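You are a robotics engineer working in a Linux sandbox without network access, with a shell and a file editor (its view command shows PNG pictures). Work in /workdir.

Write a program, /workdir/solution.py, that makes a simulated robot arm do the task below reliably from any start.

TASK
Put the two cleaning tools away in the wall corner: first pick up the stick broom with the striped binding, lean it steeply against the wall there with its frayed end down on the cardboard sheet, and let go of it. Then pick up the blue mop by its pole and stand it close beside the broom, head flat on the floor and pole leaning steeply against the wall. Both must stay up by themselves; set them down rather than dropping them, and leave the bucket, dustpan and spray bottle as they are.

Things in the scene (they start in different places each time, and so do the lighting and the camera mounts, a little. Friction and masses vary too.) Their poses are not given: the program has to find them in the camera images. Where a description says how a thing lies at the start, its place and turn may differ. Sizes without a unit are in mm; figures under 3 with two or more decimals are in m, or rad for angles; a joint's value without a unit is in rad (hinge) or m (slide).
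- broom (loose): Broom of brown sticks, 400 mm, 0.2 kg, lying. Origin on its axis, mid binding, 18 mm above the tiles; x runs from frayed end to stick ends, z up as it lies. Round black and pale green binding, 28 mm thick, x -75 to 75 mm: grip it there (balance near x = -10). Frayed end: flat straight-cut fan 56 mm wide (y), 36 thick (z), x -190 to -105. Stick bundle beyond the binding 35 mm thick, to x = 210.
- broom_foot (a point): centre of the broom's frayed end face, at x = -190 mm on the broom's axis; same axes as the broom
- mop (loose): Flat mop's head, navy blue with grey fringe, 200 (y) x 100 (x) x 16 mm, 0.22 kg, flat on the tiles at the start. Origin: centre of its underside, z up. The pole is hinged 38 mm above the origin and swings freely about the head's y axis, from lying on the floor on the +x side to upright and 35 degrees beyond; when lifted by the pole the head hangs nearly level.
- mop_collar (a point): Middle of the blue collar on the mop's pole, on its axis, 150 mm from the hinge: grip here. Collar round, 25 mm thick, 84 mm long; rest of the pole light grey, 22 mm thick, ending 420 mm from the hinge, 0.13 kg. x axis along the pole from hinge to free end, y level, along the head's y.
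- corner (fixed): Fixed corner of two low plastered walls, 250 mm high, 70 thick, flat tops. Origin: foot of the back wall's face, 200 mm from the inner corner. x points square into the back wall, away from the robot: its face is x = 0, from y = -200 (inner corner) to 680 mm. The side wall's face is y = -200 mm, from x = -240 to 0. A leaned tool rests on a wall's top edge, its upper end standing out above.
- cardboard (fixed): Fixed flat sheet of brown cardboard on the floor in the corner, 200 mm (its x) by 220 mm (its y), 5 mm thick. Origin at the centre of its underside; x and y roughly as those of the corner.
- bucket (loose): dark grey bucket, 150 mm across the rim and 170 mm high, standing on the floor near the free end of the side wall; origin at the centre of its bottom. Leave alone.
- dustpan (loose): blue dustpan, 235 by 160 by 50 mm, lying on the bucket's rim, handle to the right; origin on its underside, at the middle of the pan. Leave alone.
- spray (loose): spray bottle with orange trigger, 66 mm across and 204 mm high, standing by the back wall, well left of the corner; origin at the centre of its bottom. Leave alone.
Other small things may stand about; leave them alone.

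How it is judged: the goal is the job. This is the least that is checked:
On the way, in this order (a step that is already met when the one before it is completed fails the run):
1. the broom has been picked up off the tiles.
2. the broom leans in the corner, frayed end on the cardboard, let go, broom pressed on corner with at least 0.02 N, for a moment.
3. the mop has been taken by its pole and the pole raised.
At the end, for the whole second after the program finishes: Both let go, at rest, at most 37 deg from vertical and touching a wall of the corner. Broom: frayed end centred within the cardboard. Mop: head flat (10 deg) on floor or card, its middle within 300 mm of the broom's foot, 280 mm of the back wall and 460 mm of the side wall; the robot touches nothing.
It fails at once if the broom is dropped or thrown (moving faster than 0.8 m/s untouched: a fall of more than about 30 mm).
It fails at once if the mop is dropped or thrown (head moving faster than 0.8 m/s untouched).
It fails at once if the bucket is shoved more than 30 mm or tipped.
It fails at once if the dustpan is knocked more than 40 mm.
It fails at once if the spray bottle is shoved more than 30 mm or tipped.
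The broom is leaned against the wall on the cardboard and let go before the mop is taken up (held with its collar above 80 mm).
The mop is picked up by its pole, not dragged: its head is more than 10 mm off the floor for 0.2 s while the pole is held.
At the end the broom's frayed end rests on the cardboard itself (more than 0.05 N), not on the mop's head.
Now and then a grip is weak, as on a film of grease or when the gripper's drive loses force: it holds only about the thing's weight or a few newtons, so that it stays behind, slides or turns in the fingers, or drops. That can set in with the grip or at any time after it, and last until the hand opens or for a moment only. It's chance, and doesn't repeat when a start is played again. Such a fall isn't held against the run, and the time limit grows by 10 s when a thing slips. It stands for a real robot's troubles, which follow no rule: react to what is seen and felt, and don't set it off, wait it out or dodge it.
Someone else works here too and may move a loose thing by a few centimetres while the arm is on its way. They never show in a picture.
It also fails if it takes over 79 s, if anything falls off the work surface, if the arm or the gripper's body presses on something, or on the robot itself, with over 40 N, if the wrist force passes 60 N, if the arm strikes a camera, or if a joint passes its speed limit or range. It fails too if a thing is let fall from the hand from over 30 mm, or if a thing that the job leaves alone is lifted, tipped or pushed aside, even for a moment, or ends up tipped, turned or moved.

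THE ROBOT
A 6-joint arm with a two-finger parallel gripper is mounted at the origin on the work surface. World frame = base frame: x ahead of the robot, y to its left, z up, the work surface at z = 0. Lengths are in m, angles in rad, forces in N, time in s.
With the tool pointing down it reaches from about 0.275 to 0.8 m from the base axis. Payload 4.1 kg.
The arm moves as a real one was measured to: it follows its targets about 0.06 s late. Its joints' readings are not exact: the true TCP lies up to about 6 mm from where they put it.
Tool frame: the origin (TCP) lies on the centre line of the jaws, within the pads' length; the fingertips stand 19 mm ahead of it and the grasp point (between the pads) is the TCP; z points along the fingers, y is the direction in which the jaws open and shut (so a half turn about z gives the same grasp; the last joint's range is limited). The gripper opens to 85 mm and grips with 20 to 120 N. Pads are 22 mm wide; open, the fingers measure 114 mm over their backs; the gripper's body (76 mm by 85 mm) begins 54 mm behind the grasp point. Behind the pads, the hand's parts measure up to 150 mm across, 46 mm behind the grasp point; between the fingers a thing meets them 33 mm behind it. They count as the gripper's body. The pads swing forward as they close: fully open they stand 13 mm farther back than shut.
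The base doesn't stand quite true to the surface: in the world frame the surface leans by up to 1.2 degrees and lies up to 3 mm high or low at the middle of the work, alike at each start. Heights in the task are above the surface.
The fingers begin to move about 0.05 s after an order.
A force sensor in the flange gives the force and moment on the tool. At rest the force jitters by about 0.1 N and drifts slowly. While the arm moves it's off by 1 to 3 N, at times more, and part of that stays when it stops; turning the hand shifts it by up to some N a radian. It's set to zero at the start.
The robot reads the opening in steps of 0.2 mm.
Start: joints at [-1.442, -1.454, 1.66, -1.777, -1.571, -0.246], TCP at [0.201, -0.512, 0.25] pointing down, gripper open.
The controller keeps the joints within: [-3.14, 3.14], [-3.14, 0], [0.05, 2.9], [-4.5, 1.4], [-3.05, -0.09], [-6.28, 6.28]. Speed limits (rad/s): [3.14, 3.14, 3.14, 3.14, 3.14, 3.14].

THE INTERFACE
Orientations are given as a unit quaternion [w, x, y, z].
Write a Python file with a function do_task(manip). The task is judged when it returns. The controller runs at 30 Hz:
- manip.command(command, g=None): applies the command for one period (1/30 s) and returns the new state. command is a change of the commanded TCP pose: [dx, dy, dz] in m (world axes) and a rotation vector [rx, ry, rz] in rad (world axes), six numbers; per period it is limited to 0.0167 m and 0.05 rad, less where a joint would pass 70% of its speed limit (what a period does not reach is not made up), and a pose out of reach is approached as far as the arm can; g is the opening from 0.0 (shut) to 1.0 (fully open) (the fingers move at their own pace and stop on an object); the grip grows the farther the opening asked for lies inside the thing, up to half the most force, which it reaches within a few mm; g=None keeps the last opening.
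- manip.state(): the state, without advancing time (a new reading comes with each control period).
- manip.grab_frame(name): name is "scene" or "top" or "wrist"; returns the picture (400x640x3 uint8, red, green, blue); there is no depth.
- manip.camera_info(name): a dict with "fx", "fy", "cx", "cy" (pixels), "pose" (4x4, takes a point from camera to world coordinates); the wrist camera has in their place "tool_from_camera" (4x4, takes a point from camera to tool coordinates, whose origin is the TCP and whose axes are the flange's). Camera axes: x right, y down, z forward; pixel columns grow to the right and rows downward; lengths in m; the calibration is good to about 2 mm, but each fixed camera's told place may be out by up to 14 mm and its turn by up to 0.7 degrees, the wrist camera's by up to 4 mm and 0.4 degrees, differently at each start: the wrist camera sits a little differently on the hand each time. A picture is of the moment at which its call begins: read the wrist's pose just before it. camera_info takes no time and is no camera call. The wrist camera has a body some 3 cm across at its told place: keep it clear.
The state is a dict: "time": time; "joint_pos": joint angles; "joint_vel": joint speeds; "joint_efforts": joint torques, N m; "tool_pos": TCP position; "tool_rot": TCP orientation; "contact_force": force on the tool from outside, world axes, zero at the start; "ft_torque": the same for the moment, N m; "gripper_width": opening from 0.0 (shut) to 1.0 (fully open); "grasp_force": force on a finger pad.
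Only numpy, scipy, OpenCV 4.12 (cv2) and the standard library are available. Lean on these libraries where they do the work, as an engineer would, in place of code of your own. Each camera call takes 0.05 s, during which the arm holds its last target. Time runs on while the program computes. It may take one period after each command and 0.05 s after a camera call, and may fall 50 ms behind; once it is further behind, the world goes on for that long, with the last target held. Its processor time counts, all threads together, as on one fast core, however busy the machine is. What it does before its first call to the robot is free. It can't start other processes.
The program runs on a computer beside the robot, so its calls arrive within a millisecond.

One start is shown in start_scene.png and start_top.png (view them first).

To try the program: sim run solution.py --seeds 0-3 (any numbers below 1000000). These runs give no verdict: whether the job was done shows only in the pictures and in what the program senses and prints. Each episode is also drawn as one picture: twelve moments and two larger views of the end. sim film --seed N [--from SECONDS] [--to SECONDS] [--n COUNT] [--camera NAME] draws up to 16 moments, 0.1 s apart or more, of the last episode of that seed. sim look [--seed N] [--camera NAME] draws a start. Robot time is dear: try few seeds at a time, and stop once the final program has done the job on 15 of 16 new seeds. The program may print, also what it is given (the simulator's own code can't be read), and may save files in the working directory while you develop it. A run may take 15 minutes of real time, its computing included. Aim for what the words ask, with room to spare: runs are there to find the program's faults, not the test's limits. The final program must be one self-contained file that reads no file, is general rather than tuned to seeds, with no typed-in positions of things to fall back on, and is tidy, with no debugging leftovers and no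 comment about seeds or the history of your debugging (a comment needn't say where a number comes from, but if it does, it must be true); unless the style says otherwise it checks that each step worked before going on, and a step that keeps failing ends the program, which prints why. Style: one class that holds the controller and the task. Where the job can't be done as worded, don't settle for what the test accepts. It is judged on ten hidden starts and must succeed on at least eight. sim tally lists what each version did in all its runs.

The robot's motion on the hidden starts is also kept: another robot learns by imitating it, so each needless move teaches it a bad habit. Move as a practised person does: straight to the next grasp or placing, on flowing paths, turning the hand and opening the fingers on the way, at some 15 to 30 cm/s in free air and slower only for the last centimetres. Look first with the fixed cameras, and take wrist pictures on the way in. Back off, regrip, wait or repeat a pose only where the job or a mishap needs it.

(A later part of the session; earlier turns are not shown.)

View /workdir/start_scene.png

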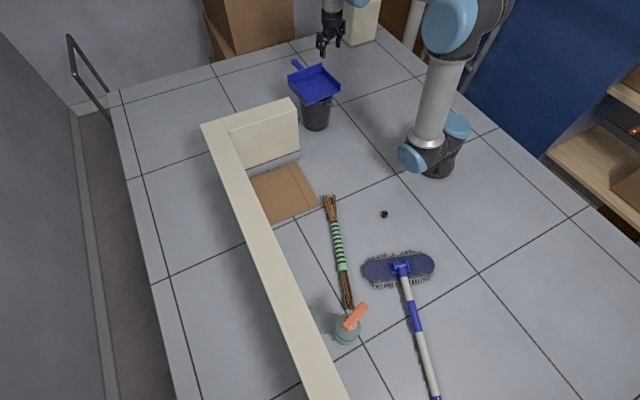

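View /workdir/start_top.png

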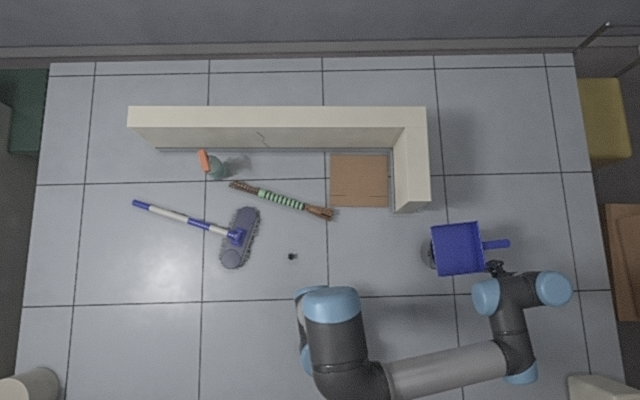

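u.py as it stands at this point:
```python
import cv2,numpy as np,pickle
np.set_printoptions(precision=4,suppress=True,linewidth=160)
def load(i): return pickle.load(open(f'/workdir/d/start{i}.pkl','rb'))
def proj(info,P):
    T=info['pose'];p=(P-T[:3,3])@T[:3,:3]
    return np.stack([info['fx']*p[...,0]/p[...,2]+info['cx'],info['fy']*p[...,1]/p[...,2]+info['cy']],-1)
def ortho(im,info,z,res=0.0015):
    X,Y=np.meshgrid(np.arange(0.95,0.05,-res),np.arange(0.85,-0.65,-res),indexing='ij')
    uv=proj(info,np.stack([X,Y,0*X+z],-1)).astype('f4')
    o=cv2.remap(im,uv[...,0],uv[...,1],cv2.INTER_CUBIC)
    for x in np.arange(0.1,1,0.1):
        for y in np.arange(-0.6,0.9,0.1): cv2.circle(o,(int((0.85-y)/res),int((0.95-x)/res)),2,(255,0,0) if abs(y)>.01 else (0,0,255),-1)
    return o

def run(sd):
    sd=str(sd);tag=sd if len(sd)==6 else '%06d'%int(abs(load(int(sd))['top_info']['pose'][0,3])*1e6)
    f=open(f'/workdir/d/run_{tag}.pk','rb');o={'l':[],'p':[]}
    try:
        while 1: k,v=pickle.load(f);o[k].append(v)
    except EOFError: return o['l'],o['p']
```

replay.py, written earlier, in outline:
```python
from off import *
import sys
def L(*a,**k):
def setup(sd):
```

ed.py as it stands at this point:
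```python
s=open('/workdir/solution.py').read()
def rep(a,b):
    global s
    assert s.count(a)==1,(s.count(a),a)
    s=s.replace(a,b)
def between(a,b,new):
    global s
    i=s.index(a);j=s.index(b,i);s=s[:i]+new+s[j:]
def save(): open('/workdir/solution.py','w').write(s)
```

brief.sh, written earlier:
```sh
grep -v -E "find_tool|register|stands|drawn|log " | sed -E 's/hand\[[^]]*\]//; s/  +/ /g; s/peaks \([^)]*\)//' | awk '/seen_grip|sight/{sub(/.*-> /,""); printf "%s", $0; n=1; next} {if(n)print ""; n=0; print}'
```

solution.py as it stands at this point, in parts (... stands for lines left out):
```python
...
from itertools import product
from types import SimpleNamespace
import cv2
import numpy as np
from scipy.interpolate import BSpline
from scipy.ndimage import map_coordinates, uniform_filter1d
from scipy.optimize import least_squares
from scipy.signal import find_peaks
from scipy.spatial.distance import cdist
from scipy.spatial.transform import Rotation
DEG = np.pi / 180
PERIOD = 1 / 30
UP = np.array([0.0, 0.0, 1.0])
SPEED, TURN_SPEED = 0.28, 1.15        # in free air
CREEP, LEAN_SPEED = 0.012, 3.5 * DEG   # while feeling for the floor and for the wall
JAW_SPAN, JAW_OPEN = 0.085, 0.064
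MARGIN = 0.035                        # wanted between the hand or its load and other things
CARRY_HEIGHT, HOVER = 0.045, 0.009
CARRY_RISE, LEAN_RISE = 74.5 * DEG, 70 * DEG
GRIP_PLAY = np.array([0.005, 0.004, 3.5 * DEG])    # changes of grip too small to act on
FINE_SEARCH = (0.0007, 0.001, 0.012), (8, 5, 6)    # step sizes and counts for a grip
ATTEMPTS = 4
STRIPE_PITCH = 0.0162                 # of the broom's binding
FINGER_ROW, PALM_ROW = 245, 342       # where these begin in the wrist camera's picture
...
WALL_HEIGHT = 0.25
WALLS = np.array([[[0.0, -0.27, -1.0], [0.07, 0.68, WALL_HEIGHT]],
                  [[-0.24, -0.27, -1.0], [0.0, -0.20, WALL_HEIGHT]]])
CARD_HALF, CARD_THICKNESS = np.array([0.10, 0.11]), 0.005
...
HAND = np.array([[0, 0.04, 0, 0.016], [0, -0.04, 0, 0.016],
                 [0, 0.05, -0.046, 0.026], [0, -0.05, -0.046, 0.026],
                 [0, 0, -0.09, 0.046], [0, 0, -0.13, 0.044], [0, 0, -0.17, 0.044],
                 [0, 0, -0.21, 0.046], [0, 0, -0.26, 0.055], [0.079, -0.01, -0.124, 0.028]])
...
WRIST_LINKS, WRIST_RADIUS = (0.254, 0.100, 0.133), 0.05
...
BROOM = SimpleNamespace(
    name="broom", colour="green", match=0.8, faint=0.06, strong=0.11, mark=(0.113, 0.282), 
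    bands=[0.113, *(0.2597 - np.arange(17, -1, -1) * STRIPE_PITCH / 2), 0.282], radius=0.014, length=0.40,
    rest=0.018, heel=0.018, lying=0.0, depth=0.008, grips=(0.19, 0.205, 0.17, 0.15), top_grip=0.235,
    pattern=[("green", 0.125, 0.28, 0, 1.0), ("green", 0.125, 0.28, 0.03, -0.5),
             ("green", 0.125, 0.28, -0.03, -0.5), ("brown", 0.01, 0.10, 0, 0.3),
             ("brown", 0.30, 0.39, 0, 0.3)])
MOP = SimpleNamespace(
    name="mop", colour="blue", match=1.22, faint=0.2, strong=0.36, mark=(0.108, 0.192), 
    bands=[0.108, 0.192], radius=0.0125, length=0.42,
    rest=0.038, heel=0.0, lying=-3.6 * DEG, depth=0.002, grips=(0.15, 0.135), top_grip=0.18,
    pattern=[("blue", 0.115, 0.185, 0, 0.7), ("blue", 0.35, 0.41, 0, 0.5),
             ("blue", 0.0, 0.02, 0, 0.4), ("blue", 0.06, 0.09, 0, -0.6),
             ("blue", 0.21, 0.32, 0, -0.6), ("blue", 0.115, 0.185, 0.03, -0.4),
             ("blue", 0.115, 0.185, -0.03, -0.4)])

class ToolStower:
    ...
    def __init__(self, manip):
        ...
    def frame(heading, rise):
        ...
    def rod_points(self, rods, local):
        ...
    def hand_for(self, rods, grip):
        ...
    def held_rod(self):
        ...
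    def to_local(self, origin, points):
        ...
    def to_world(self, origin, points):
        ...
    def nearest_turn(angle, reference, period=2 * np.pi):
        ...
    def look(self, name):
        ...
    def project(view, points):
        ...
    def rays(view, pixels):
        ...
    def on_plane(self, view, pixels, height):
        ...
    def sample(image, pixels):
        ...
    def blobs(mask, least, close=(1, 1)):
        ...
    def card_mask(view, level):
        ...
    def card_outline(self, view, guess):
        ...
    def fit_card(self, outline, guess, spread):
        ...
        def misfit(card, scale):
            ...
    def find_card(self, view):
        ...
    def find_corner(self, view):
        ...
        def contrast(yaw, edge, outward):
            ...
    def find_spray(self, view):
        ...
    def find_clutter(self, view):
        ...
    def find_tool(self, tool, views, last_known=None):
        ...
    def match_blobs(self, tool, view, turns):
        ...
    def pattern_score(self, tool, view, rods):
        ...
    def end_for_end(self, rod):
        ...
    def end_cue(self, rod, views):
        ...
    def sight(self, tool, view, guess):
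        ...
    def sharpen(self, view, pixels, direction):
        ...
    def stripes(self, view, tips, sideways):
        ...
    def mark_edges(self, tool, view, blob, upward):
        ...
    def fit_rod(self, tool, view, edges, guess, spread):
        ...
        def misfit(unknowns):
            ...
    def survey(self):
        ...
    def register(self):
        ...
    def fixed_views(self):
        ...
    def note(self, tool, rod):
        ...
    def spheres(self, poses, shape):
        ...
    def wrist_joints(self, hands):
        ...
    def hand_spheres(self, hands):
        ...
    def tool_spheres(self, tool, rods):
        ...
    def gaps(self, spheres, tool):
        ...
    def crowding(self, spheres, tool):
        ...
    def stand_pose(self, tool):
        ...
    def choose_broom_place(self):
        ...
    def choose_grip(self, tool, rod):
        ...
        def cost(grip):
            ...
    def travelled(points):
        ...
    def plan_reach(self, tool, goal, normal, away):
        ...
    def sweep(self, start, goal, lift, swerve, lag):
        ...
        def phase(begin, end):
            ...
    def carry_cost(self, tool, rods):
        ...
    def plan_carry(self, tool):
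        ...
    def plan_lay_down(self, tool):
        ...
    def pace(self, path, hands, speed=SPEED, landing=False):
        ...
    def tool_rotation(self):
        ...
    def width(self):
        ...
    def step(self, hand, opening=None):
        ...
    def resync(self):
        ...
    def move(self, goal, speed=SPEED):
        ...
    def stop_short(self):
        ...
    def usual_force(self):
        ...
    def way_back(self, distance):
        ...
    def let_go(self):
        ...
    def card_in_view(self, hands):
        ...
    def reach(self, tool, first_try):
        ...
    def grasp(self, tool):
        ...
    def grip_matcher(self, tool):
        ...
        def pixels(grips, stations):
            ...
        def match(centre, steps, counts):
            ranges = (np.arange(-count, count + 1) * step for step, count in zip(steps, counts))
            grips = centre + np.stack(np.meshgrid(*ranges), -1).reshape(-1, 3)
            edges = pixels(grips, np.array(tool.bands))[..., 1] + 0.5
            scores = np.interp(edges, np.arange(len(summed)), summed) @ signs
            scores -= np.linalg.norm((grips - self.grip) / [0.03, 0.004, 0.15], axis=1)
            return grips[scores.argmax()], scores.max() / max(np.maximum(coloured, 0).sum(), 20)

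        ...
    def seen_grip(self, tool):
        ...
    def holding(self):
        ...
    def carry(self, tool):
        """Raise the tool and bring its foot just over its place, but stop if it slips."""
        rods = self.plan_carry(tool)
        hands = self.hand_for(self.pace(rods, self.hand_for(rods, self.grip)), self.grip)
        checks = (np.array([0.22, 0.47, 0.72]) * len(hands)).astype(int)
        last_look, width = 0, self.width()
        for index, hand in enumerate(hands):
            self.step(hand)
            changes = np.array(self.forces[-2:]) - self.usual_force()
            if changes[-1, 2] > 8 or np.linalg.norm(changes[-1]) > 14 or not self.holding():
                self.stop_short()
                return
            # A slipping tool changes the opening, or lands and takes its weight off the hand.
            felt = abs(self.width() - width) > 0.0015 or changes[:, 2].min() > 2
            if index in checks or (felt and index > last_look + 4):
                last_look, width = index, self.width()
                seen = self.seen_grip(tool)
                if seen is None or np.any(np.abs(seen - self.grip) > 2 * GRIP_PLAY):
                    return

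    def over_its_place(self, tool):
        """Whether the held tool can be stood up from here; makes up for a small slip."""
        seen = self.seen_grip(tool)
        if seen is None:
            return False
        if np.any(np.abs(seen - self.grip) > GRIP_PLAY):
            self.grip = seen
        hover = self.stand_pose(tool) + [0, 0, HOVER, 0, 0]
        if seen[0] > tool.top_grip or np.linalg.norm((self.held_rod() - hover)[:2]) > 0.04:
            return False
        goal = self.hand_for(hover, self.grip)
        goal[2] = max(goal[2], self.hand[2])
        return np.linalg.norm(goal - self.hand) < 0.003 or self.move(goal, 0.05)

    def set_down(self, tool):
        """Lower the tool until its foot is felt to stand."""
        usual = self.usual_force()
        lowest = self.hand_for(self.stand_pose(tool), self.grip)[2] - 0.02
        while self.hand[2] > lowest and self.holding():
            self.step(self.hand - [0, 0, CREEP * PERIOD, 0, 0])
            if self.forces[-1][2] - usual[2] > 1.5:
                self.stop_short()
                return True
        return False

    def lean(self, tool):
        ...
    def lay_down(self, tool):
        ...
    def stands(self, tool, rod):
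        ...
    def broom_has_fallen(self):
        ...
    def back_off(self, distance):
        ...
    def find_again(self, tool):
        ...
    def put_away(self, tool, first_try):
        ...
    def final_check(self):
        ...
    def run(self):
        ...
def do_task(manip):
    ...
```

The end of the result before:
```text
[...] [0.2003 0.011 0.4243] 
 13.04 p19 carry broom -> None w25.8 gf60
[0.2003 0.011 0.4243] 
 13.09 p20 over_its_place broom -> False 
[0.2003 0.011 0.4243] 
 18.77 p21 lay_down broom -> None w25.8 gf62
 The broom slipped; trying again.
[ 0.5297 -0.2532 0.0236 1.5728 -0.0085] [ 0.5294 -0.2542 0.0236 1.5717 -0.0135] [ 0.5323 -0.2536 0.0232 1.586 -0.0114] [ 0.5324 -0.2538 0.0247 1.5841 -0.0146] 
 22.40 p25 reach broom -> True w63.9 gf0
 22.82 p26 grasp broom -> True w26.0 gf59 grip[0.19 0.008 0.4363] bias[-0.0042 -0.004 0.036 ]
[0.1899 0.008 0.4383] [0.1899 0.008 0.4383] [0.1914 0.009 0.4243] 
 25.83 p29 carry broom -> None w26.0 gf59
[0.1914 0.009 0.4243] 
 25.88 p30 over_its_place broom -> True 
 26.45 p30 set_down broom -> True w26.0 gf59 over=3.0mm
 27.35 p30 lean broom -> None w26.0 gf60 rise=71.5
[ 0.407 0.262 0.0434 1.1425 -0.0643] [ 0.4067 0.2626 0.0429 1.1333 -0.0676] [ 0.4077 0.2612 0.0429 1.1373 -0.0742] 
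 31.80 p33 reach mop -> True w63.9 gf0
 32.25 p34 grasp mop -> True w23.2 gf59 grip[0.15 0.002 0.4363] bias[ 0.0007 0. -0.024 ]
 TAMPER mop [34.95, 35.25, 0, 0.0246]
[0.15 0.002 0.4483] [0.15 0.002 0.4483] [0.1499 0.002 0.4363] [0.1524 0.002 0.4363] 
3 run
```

```bash
cd /workdir; python3 -c "
from u import *
log,_=run(9)
for l in log[-14:]: s=l[2];print(round(s['time'],2),s['tool_pos'],s['contact_force'].round(1),round(s['gripper_width']*85,1),round(s['grasp_force']))"
cat > cal.py <<'E'
from replay import *
D=[]
for sd in ('1','2','3','4','5','6','19','20','21'):
    r,put,pics=setup(sd);put(4);v=r.look('wrist');zb=r.sight(S.BROOM,v,r.rods['broom'])[2]
    for k in range(9,len(pics)):
        put(k)
        if pics[k][3]=='wrist' and r.width()>.05 and r.hand[4]<0: D.append((r,r.look('wrist'),r.rods['mop'].copy(),zb))
for mark in ((.108,.192),(.108,.1935),(.1075,.1945),(.107,.195)):
    S.MOP.mark=mark;o=[]
    for r,v,g,zb in D:
        S.MOP.lying=-.063;a=r.sight(S.MOP,v,g);S.MOP.lying=1.5;b=r.sight(S.MOP,v,g);o.append([(a[2]-.038-zb+.018)*1000,a[4],b[4]])
    o=np.array(o).reshape(-1,3,3);print(mark,o.mean(0).T,o.std(0).T[2])
E
python3 cal.py
```

```text
34.82 [0.6304 0.0073 0.2252] [-1.9  1.6 -2. ] 23.2 59
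34.85 [0.6359 0.0032 0.2257] [-1.6  1.8 -2.5] 23.2 59
34.93 [ 0.6437 -0.0028  0.2257] [-4.1  4.4 -2. ] 23.2 59
34.97 [ 0.6468 -0.0047  0.2261] [-4.5  4.4 -2.1] 23.2 59
35.0 [ 0.6509 -0.0075  0.2263] [-2.8  2.9 -2.3] 23.2 59
35.03 [ 0.6553 -0.0105  0.2262] [-2.7  2.4 -2.7] 24.5 5
35.07 [ 0.6596 -0.0134  0.226 ] [-1.9  2.4  0.6] 25.5 0
35.15 [ 0.6656 -0.0177  0.2247] [-4.   4.   2.1] 25.6 0
35.18 [ 0.6679 -0.0189  0.2244] [-3.5  4.   1.5] 25.6 0
35.22 [ 0.6709 -0.0207  0.2235] [-2.5  3.8  1.1] 25.6 0
35.25 [ 0.674  -0.0226  0.2221] [-1.3  3.7  1.8] 25.6 0
35.28 [ 0.6768 -0.0245  0.2204] [-1.3  3.3  1.6] 25.6 0
35.32 [ 0.6794 -0.026   0.2185] [-6.1  8.5  4.3] 24.2 2
35.35 [ 0.6815 -0.0276  0.2172] [-116.5    8.7   55.1] 21.7 57
(0.108, 0.192) [[ 4.192  4.380  4.108]
 [-0.063 -0.066 -0.070]
 [-0.068 -0.114 -0.117]] [ 0.017  0.016  0.021]
(0.108, 0.1935) [[ 0.355  1.423  2.090]
 [-0.064 -0.065 -0.068]
 [-0.087 -0.105 -0.102]] [ 0.020  0.018  0.021]
(0.1075, 0.1945) [[-3.520 -1.572  0.039]
 [-0.065 -0.064 -0.066]
 [-0.112 -0.095 -0.087]] [ 0.023  0.021  0.021]
(0.107, 0.195) [[-6.118 -3.583 -1.339]
 [-0.065 -0.064 -0.065]
 [-0.131 -0.088 -0.077]] [ 0.025  0.023  0.021]
```

```bash
cd /workdir; python3 - <<'E'
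from u import *
for sd in ('1','2','3','4','5','6','19','20','21'):
    log,_=run(sd);F=np.array([l[2]['contact_force'] for l in log]);t=np.array([l[2]['time'] for l in log]);w=np.array([l[2]['gripper_width']*85 for l in log]);v=np.array([np.linalg.norm(l[0][:3]) for l in log])
    o=[];mx=0
    for i in range(8,len(F)):
        if w[i-8]<30 and w[i]<30 and v[i]>.0006:
            ch=F[i-1:i+1]-np.median(F[i-7:i+1],0);mx=max(mx,np.linalg.norm(ch[-1]));r=ch[:,2].min();gap=np.where(np.diff(t[i-8:i+1])>.05)[0]
            if r>1.2:o.append(f"{t[i]:.1f}:{r:.1f}(+{7-gap[-1] if len(gap) else 9})")
    print(sd,round(mx,1),*o)
E
```

```text
1 5.0 5.5:1.9(+9) 5.5:2.5(+9) 5.9:1.8(+3) 5.9:2.7(+4) 15.4:2.1(+9) 15.9:1.5(+9) 15.9:1.3(+9)
2 6.1 5.4:1.2(+9) 5.9:1.2(+5) 16.6:1.2(+9)
3 12.7 5.4:1.2(+9) 9.7:3.4(+9) 16.3:1.6(+7) 16.3:1.5(+9)
4 8.0 5.8:1.6(+4) 5.8:1.4(+5) 9.6:2.3(+9) 14.8:1.3(+9) 15.3:1.3(+5)
5 6.4 9.4:1.6(+9)
6 6.5 5.5:1.4(+9) 5.5:1.8(+9) 5.6:1.3(+9)
19 6.2 8.6:2.4(+9) 18.8:2.2(+9) 18.8:1.7(+9)
20 5.9 9.7:2.9(+9) 16.3:1.4(+9) 16.3:1.3(+9)
21 29.7 5.5:1.8(+9) 8.3:3.1(+9) 9.0:1.5(+9) 17.7:2.7(+9)
```

```bash
cd /workdir; python3 - <<'E'
from ed import *
rep("mark=(0.108, 0.192)","mark=(0.108, 0.1935)");rep("bands=[0.108, 0.192]","bands=[0.108, 0.1935]")
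between("        checks = (np","    def over_its_place",'''        looks = list((np.array([0.22, 0.47, 0.72]) * len(hands)).astype(int))
        width = self.width()
        for index, hand in enumerate(hands):
            self.step(hand)
            changes = np.array(self.forces[-2:]) - self.usual_force()
            bumped = changes[-1, 2] > 8 or np.linalg.norm(changes[-1]) > 14
            if bumped or self.state["grasp_force"] < 8 or not self.holding():
                self.stop_short()
                return
            # A slipping tool changes the opening, or takes its weight off the hand.
            felt = abs(self.width() - width) > 0.0015 or changes[:, 2].min() > 2.2
            if felt and not any(0 <= look - index < 3 for look in looks):
                looks += [index, index + 3]
            if index in looks:
                width, seen = self.width(), self.seen_grip(tool)
                if seen is None or np.any(np.abs(seen - self.grip) > 2 * GRIP_PLAY):
                    self.stop_short()
                    return

''')
rep("""            scores -= np.linalg.norm(""","""            scores *= grips[:, 2] < 48 * DEG    # any further, the rod would be in the gripper's body
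            scores -= np.linalg.norm(""")
rep("self.grip)[2] - 0.02\n","self.grip)[2] - 0.025\n")
save()
E
sed -i 's/if not(name==.sight. and self.grip is not None):/if name!="sight":/' dev.py
sim run dev.py --seeds 10-17 | tee last.txt | sh brief.sh
```

```text
seed 10: ran (24.58 s, 0.07 s of it while the program computed)
 : {'wrist_N': 6.19, 'joint_speed': 0.35}
 printed:
 4.52 p4 reach broom -> True w63.9 gf0
 4.93 p5 grasp broom -> True w26.0 gf59 grip[0.19 0.008 0.524] bias[-0.004 -0.002 0.024]
[0.19 0.008 0.524] [0.19 0.008 0.526] [0.19 0.008 0.526] [0.189 0.008 0.536] [0.19 0.008 0.526] 
 8.15 p10 carry broom -> None w26.0 gf59
[0.19 0.008 0.514] 
 8.20 p11 over_its_place broom -> True 
 8.83 p11 set_down broom -> True w26.0 gf59 over=2.2mm
 10.33 p11 lean broom -> None w26.0 gf60 rise=69.4
 15.12 p14 reach mop -> True w63.9 gf0
 15.57 p15 grasp mop -> True w23.2 gf59 grip[0.15 0.002 0.436] bias[-0.001 0. -0.024]
[0.151 0.002 0.448] [0.151 0.002 0.436] [0.151 0.002 0.422] 
 19.45 p20 carry mop -> None w23.2 gf59
[0.151 0.002 0.412] 
 19.50 p21 over_its_place mop -> True 
 20.23 p21 set_down mop -> True w23.2 gf59 over=0.8mm
 21.73 p21 lean mop -> None w23.2 gf59 rise=69.4
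 The broom and the mop stand against the wall.
seed 11: ran (23.53 s, 0.05 s of it while the program computed)
 : {'wrist_N': 5.55, 'joint_speed': 0.45}
 printed:
 4.47 p4 reach broom -> True w63.9 gf0
 4.88 p5 grasp broom -> True w26.1 gf59 grip[0.19 0.008 0.436] bias[-0.004 -0.004 0.024]
[0.19 0.008 0.438] [0.189 0.007 0.45 ] [0.19 0.008 0.438] 
 7.70 p8 carry broom -> None w26.0 gf59
[0.19 0.008 0.438] 
 7.75 p9 over_its_place broom -> True 
 8.55 p9 set_down broom -> True w26.0 gf59 over=0.2mm
 9.75 p9 lean broom -> None w26.0 gf60 rise=70.4
 14.27 p12 reach mop -> True w63.9 gf0
 14.72 p13 grasp mop -> True w23.4 gf59 grip[0.15 0.002 0.436] bias[ 0.006 0.001 -0.06 ]
[0.15 0.002 0.448] [0.146 0. 0.472] [0.147 0. 0.448] 
 18.40 p18 carry mop -> None w23.4 gf59
[0.147 0. 0.448] 
 18.45 p19 over_its_place mop -> True 
 19.45 p19 set_down mop -> True w23.4 gf59 over=-2.5mm
 20.68 p19 lean mop -> None w23.4 gf59 rise=70.3
 The broom and the mop stand against the wall.
seed 12: ran (22.38 s, 0.07 s of it while the program computed)
 : {'wrist_N': 6.53, 'joint_speed': 0.45}
 printed:
 4.35 p4 reach broom -> True w63.9 gf0
 4.77 p5 grasp broom -> True w26.0 gf59 grip[0.19 0.008 0.436] bias[-0.002 -0.001 0.012]
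[0.19 0.008 0.436] [0.19 0.008 0.436] [0.19 0.008 0.436] [0.19 0.008 0.436] [0.187 0.006 0.46 ] 
 7.62 p10 carry broom -> None w25.8 gf59
[0.189 0.007 0.436] 
 7.67 p11 over_its_place broom -> True 
 7.93 p11 set_down broom -> True w25.8 gf59 over=6.6mm
 9.30 p11 lean broom -> None w25.8 gf60 rise=69.8
 13.65 p14 reach mop -> True w63.9 gf0
 14.10 p15 grasp mop -> True w23.2 gf59 grip[0.15 0.002 0.436] bias[-0.001 0. 0. ]
[0.151 0.002 0.436] [0.154 0.003 0.412] [0.152 0.002 0.41 ] 
 17.75 p20 carry mop -> None w23.2 gf59
[0.151 0.002 0.41 ] 
 17.80 p21 over_its_place mop -> True 
 18.17 p21 set_down mop -> True w23.2 gf59 over=5.2mm
 19.53 p21 lean mop -> None w23.2 gf60 rise=69.8
 The broom and the mop stand against the wall.
seed 13: ran (22.25 s, 0.07 s of it while the program computed)
 : {'wrist_N': 6.89, 'joint_speed': 0.43}; upsets: ['broom was moved 32 mm at 2.5 s']
 printed:
 4.58 p4 reach broom -> True w63.9 gf0
 5.00 p5 grasp broom -> True w26.0 gf59 grip[0.19 0.008 0.524] bias[-0.005 -0.003 0.036]
[0.189 0.008 0.538] [0.189 0.008 0.538] [0.189 0.008 0.538] [0.189 0.008 0.538] [0.189 0.008 0.526] 
 7.82 p10 carry broom -> None w25.8 gf59
[0.19 0.008 0.514] 
 7.87 p11 over_its_place broom -> True 
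 8.40 p11 set_down broom -> True w25.8 gf59 over=3.3mm
 9.43 p11 lean broom -> None w25.8 gf60 rise=71.0
 13.72 p14 reach mop -> True w63.9 gf0
 14.17 p15 grasp mop -> True w23.2 gf59 grip[0.15 0.002 0.436] bias[ 0.001 0. -0.024]
[0.15 0.002 0.448] [0.15 0.002 0.448] [0.149 0.002 0.448] 
 17.48 p20 carry mop -> None w23.2 gf59
[0.15 0.002 0.436] 
 17.53 p21 over_its_place mop -> True 
 18.37 p21 set_down mop -> True w23.2 gf59 over=-0.5mm
 19.40 p21 lean mop -> None w23.2 gf60 rise=71.0
 The broom and the mop stand against the wall.
seed 14: ran (23.79 s, 0.11 s of it while the program computed)
 : {'wrist_N': 9.38, 'joint_speed': 0.44}
 printed:
 4.58 p4 reach broom -> True w63.9 gf0
 4.99 p5 grasp broom -> True w26.0 gf59 grip[0.19 0.008 0.436] bias[-0.003 -0.002 0.024]
[0.19 0.008 0.436] [0.19 0.008 0.436] [0.19 0.008 0.436] [0.189 0.007 0.448] [0.189 0.007 0.436] 
 8.03 p10 carry broom -> None w26.0 gf59
[0.19 0.008 0.424] 
 8.07 p11 over_its_place broom -> True 
 8.84 p11 set_down broom -> True w26.0 gf59 over=0.6mm
 10.18 p11 lean broom -> None w26.0 gf60 rise=69.9
 14.46 p14 reach mop -> True w63.9 gf0
 14.91 p15 grasp mop -> True w23.2 gf59 grip[0.15 0.002 0.436] bias[-0.001 -0.001 -0.012]
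[0.152 0.003 0.436] [0.151 0.003 0.436] [0.151 0.003 0.424] 
 18.43 p20 carry mop -> None w23.2 gf59
[0.151 0.003 0.422] 
 18.48 p21 over_its_place mop -> True 
 19.41 p21 set_down mop -> True w23.2 gf59 over=-1.6mm
 20.94 p21 lean mop -> None w23.2 gf60 rise=69.2
 The broom and the mop stand against the wall.
seed 15: ran (23.1 s, 0.12 s of it while the program computed)
 : {'wrist_N': 7.28, 'joint_speed': 0.39}
 printed:
 4.65 p4 reach broom -> True w63.9 gf0
 5.07 p5 grasp broom -> True w26.0 gf59 grip[0.19 0.008 0.436] bias[-0.002 -0.003 0.012]
[0.19 0.008 0.436] [0.19 0.008 0.424] [0.191 0.009 0.436] [0.19 0.008 0.436] [0.189 0.008 0.436] 
 8.15 p10 carry broom -> None w26.0 gf59
[0.188 0.007 0.436] 
 8.20 p11 over_its_place broom -> True 
 8.53 p11 set_down broom -> True w26.0 gf59 over=5.6mm
 9.87 p11 lean broom -> None w26.0 gf60 rise=69.9
 14.28 p14 reach mop -> True w63.9 gf0
 14.73 p15 grasp mop -> True w23.4 gf59 grip[0.15 0.002 0.436] bias[ 0.004 0. -0.06 ]
[0.151 0.002 0.446] [0.149 0.001 0.448] [0.149 0.001 0.424] 
 18.20 p20 carry mop -> None w23.4 gf59
[0.148 0.001 0.422] 
 18.25 p21 over_its_place mop -> True 
 18.82 p21 set_down mop -> True w23.4 gf59 over=2.8mm
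 20.25 p21 lean mop -> None w23.4 gf59 rise=69.6
 The broom and the mop stand against the wall.
seed 16: ran (25.01 s, 0.12 s of it while the program computed)
 : {'wrist_N': 6.42, 'joint_speed': 0.6}; upsets: ['broom was moved 20 mm at 2.8 s']
 printed:
 4.75 p4 reach broom -> True w63.9 gf0
 5.17 p5 grasp broom -> True w25.8 gf59 grip[0.15 0.008 0.332] bias[ 0.003 0.001 -0.012]
[0.15 0.008 0.332] [0.15 0.008 0.32 ] [0.15 0.008 0.32 ] [0.15 0.008 0.308] [0.15 0.008 0.318] 
 8.72 p10 carry broom -> None w25.8 gf59
[0.15 0.008 0.318] 
 8.77 p11 over_its_place broom -> True 
 9.37 p11 set_down broom -> True w25.8 gf60 over=2.6mm
 10.63 p11 lean broom -> None w25.8 gf60 rise=70.2
 15.38 p14 reach mop -> True w63.9 gf0
 15.83 p15 grasp mop -> True w23.2 gf59 grip[0.15 0.002 0.436] bias[ 0. 0. -0.012]
[0.15 0.002 0.448] [0.15 0.002 0.436] [0.15 0.002 0.422] 
 19.84 p20 carry mop -> None w23.2 gf59
[0.15 0.002 0.424] 
 19.89 p21 over_its_place mop -> True 
 20.79 p21 set_down mop -> True w23.2 gf59 over=-1.3mm
 22.16 p21 lean mop -> None w23.2 gf59 rise=69.8
 The broom and the mop stand against the wall.
seed 17: ran (24.77 s, 0.12 s of it while the program computed)
 : {'wrist_N': 6.65, 'joint_speed': 0.39}
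 printed:
 4.62 p4 reach broom -> True w63.9 gf0
 5.03 p5 grasp broom -> True w26.0 gf59 grip[0.19 0.008 0.436] bias[-0.004 -0.003 0.036]
[0.19 0.008 0.436] [0.19 0.008 0.436] [0.189 0.008 0.448] [0.19 0.008 0.436] [0.19 0.008 0.436] 
 8.52 p10 carry broom -> None w26.0 gf59
[0.19 0.008 0.436] 
 8.57 p11 over_its_place broom -> True 
 9.23 p11 set_down broom -> True w26.0 gf59 over=1.7mm
 10.37 p11 lean broom -> None w26.0 gf60 rise=70.6
 15.35 p14 reach mop -> True w63.9 gf0
 15.80 p15 grasp mop -> True w23.2 gf59 grip[0.15 0.002 0.436] bias[ 0. 0. -0.024]
[0.151 0.002 0.448] [0.151 0.002 0.448] [0.151 0.002 0.436] 
 19.83 p20 carry mop -> None w23.2 gf59
[0.151 0.002 0.436] 
 19.88 p21 over_its_place mop -> True 
 20.75 p21 set_down mop -> True w23.2 gf59 over=-0.9mm
 21.92 p21 lean mop -> None w23.2 gf60 rise=70.5
 The broom and the mop stand against the wall.
8 run
```

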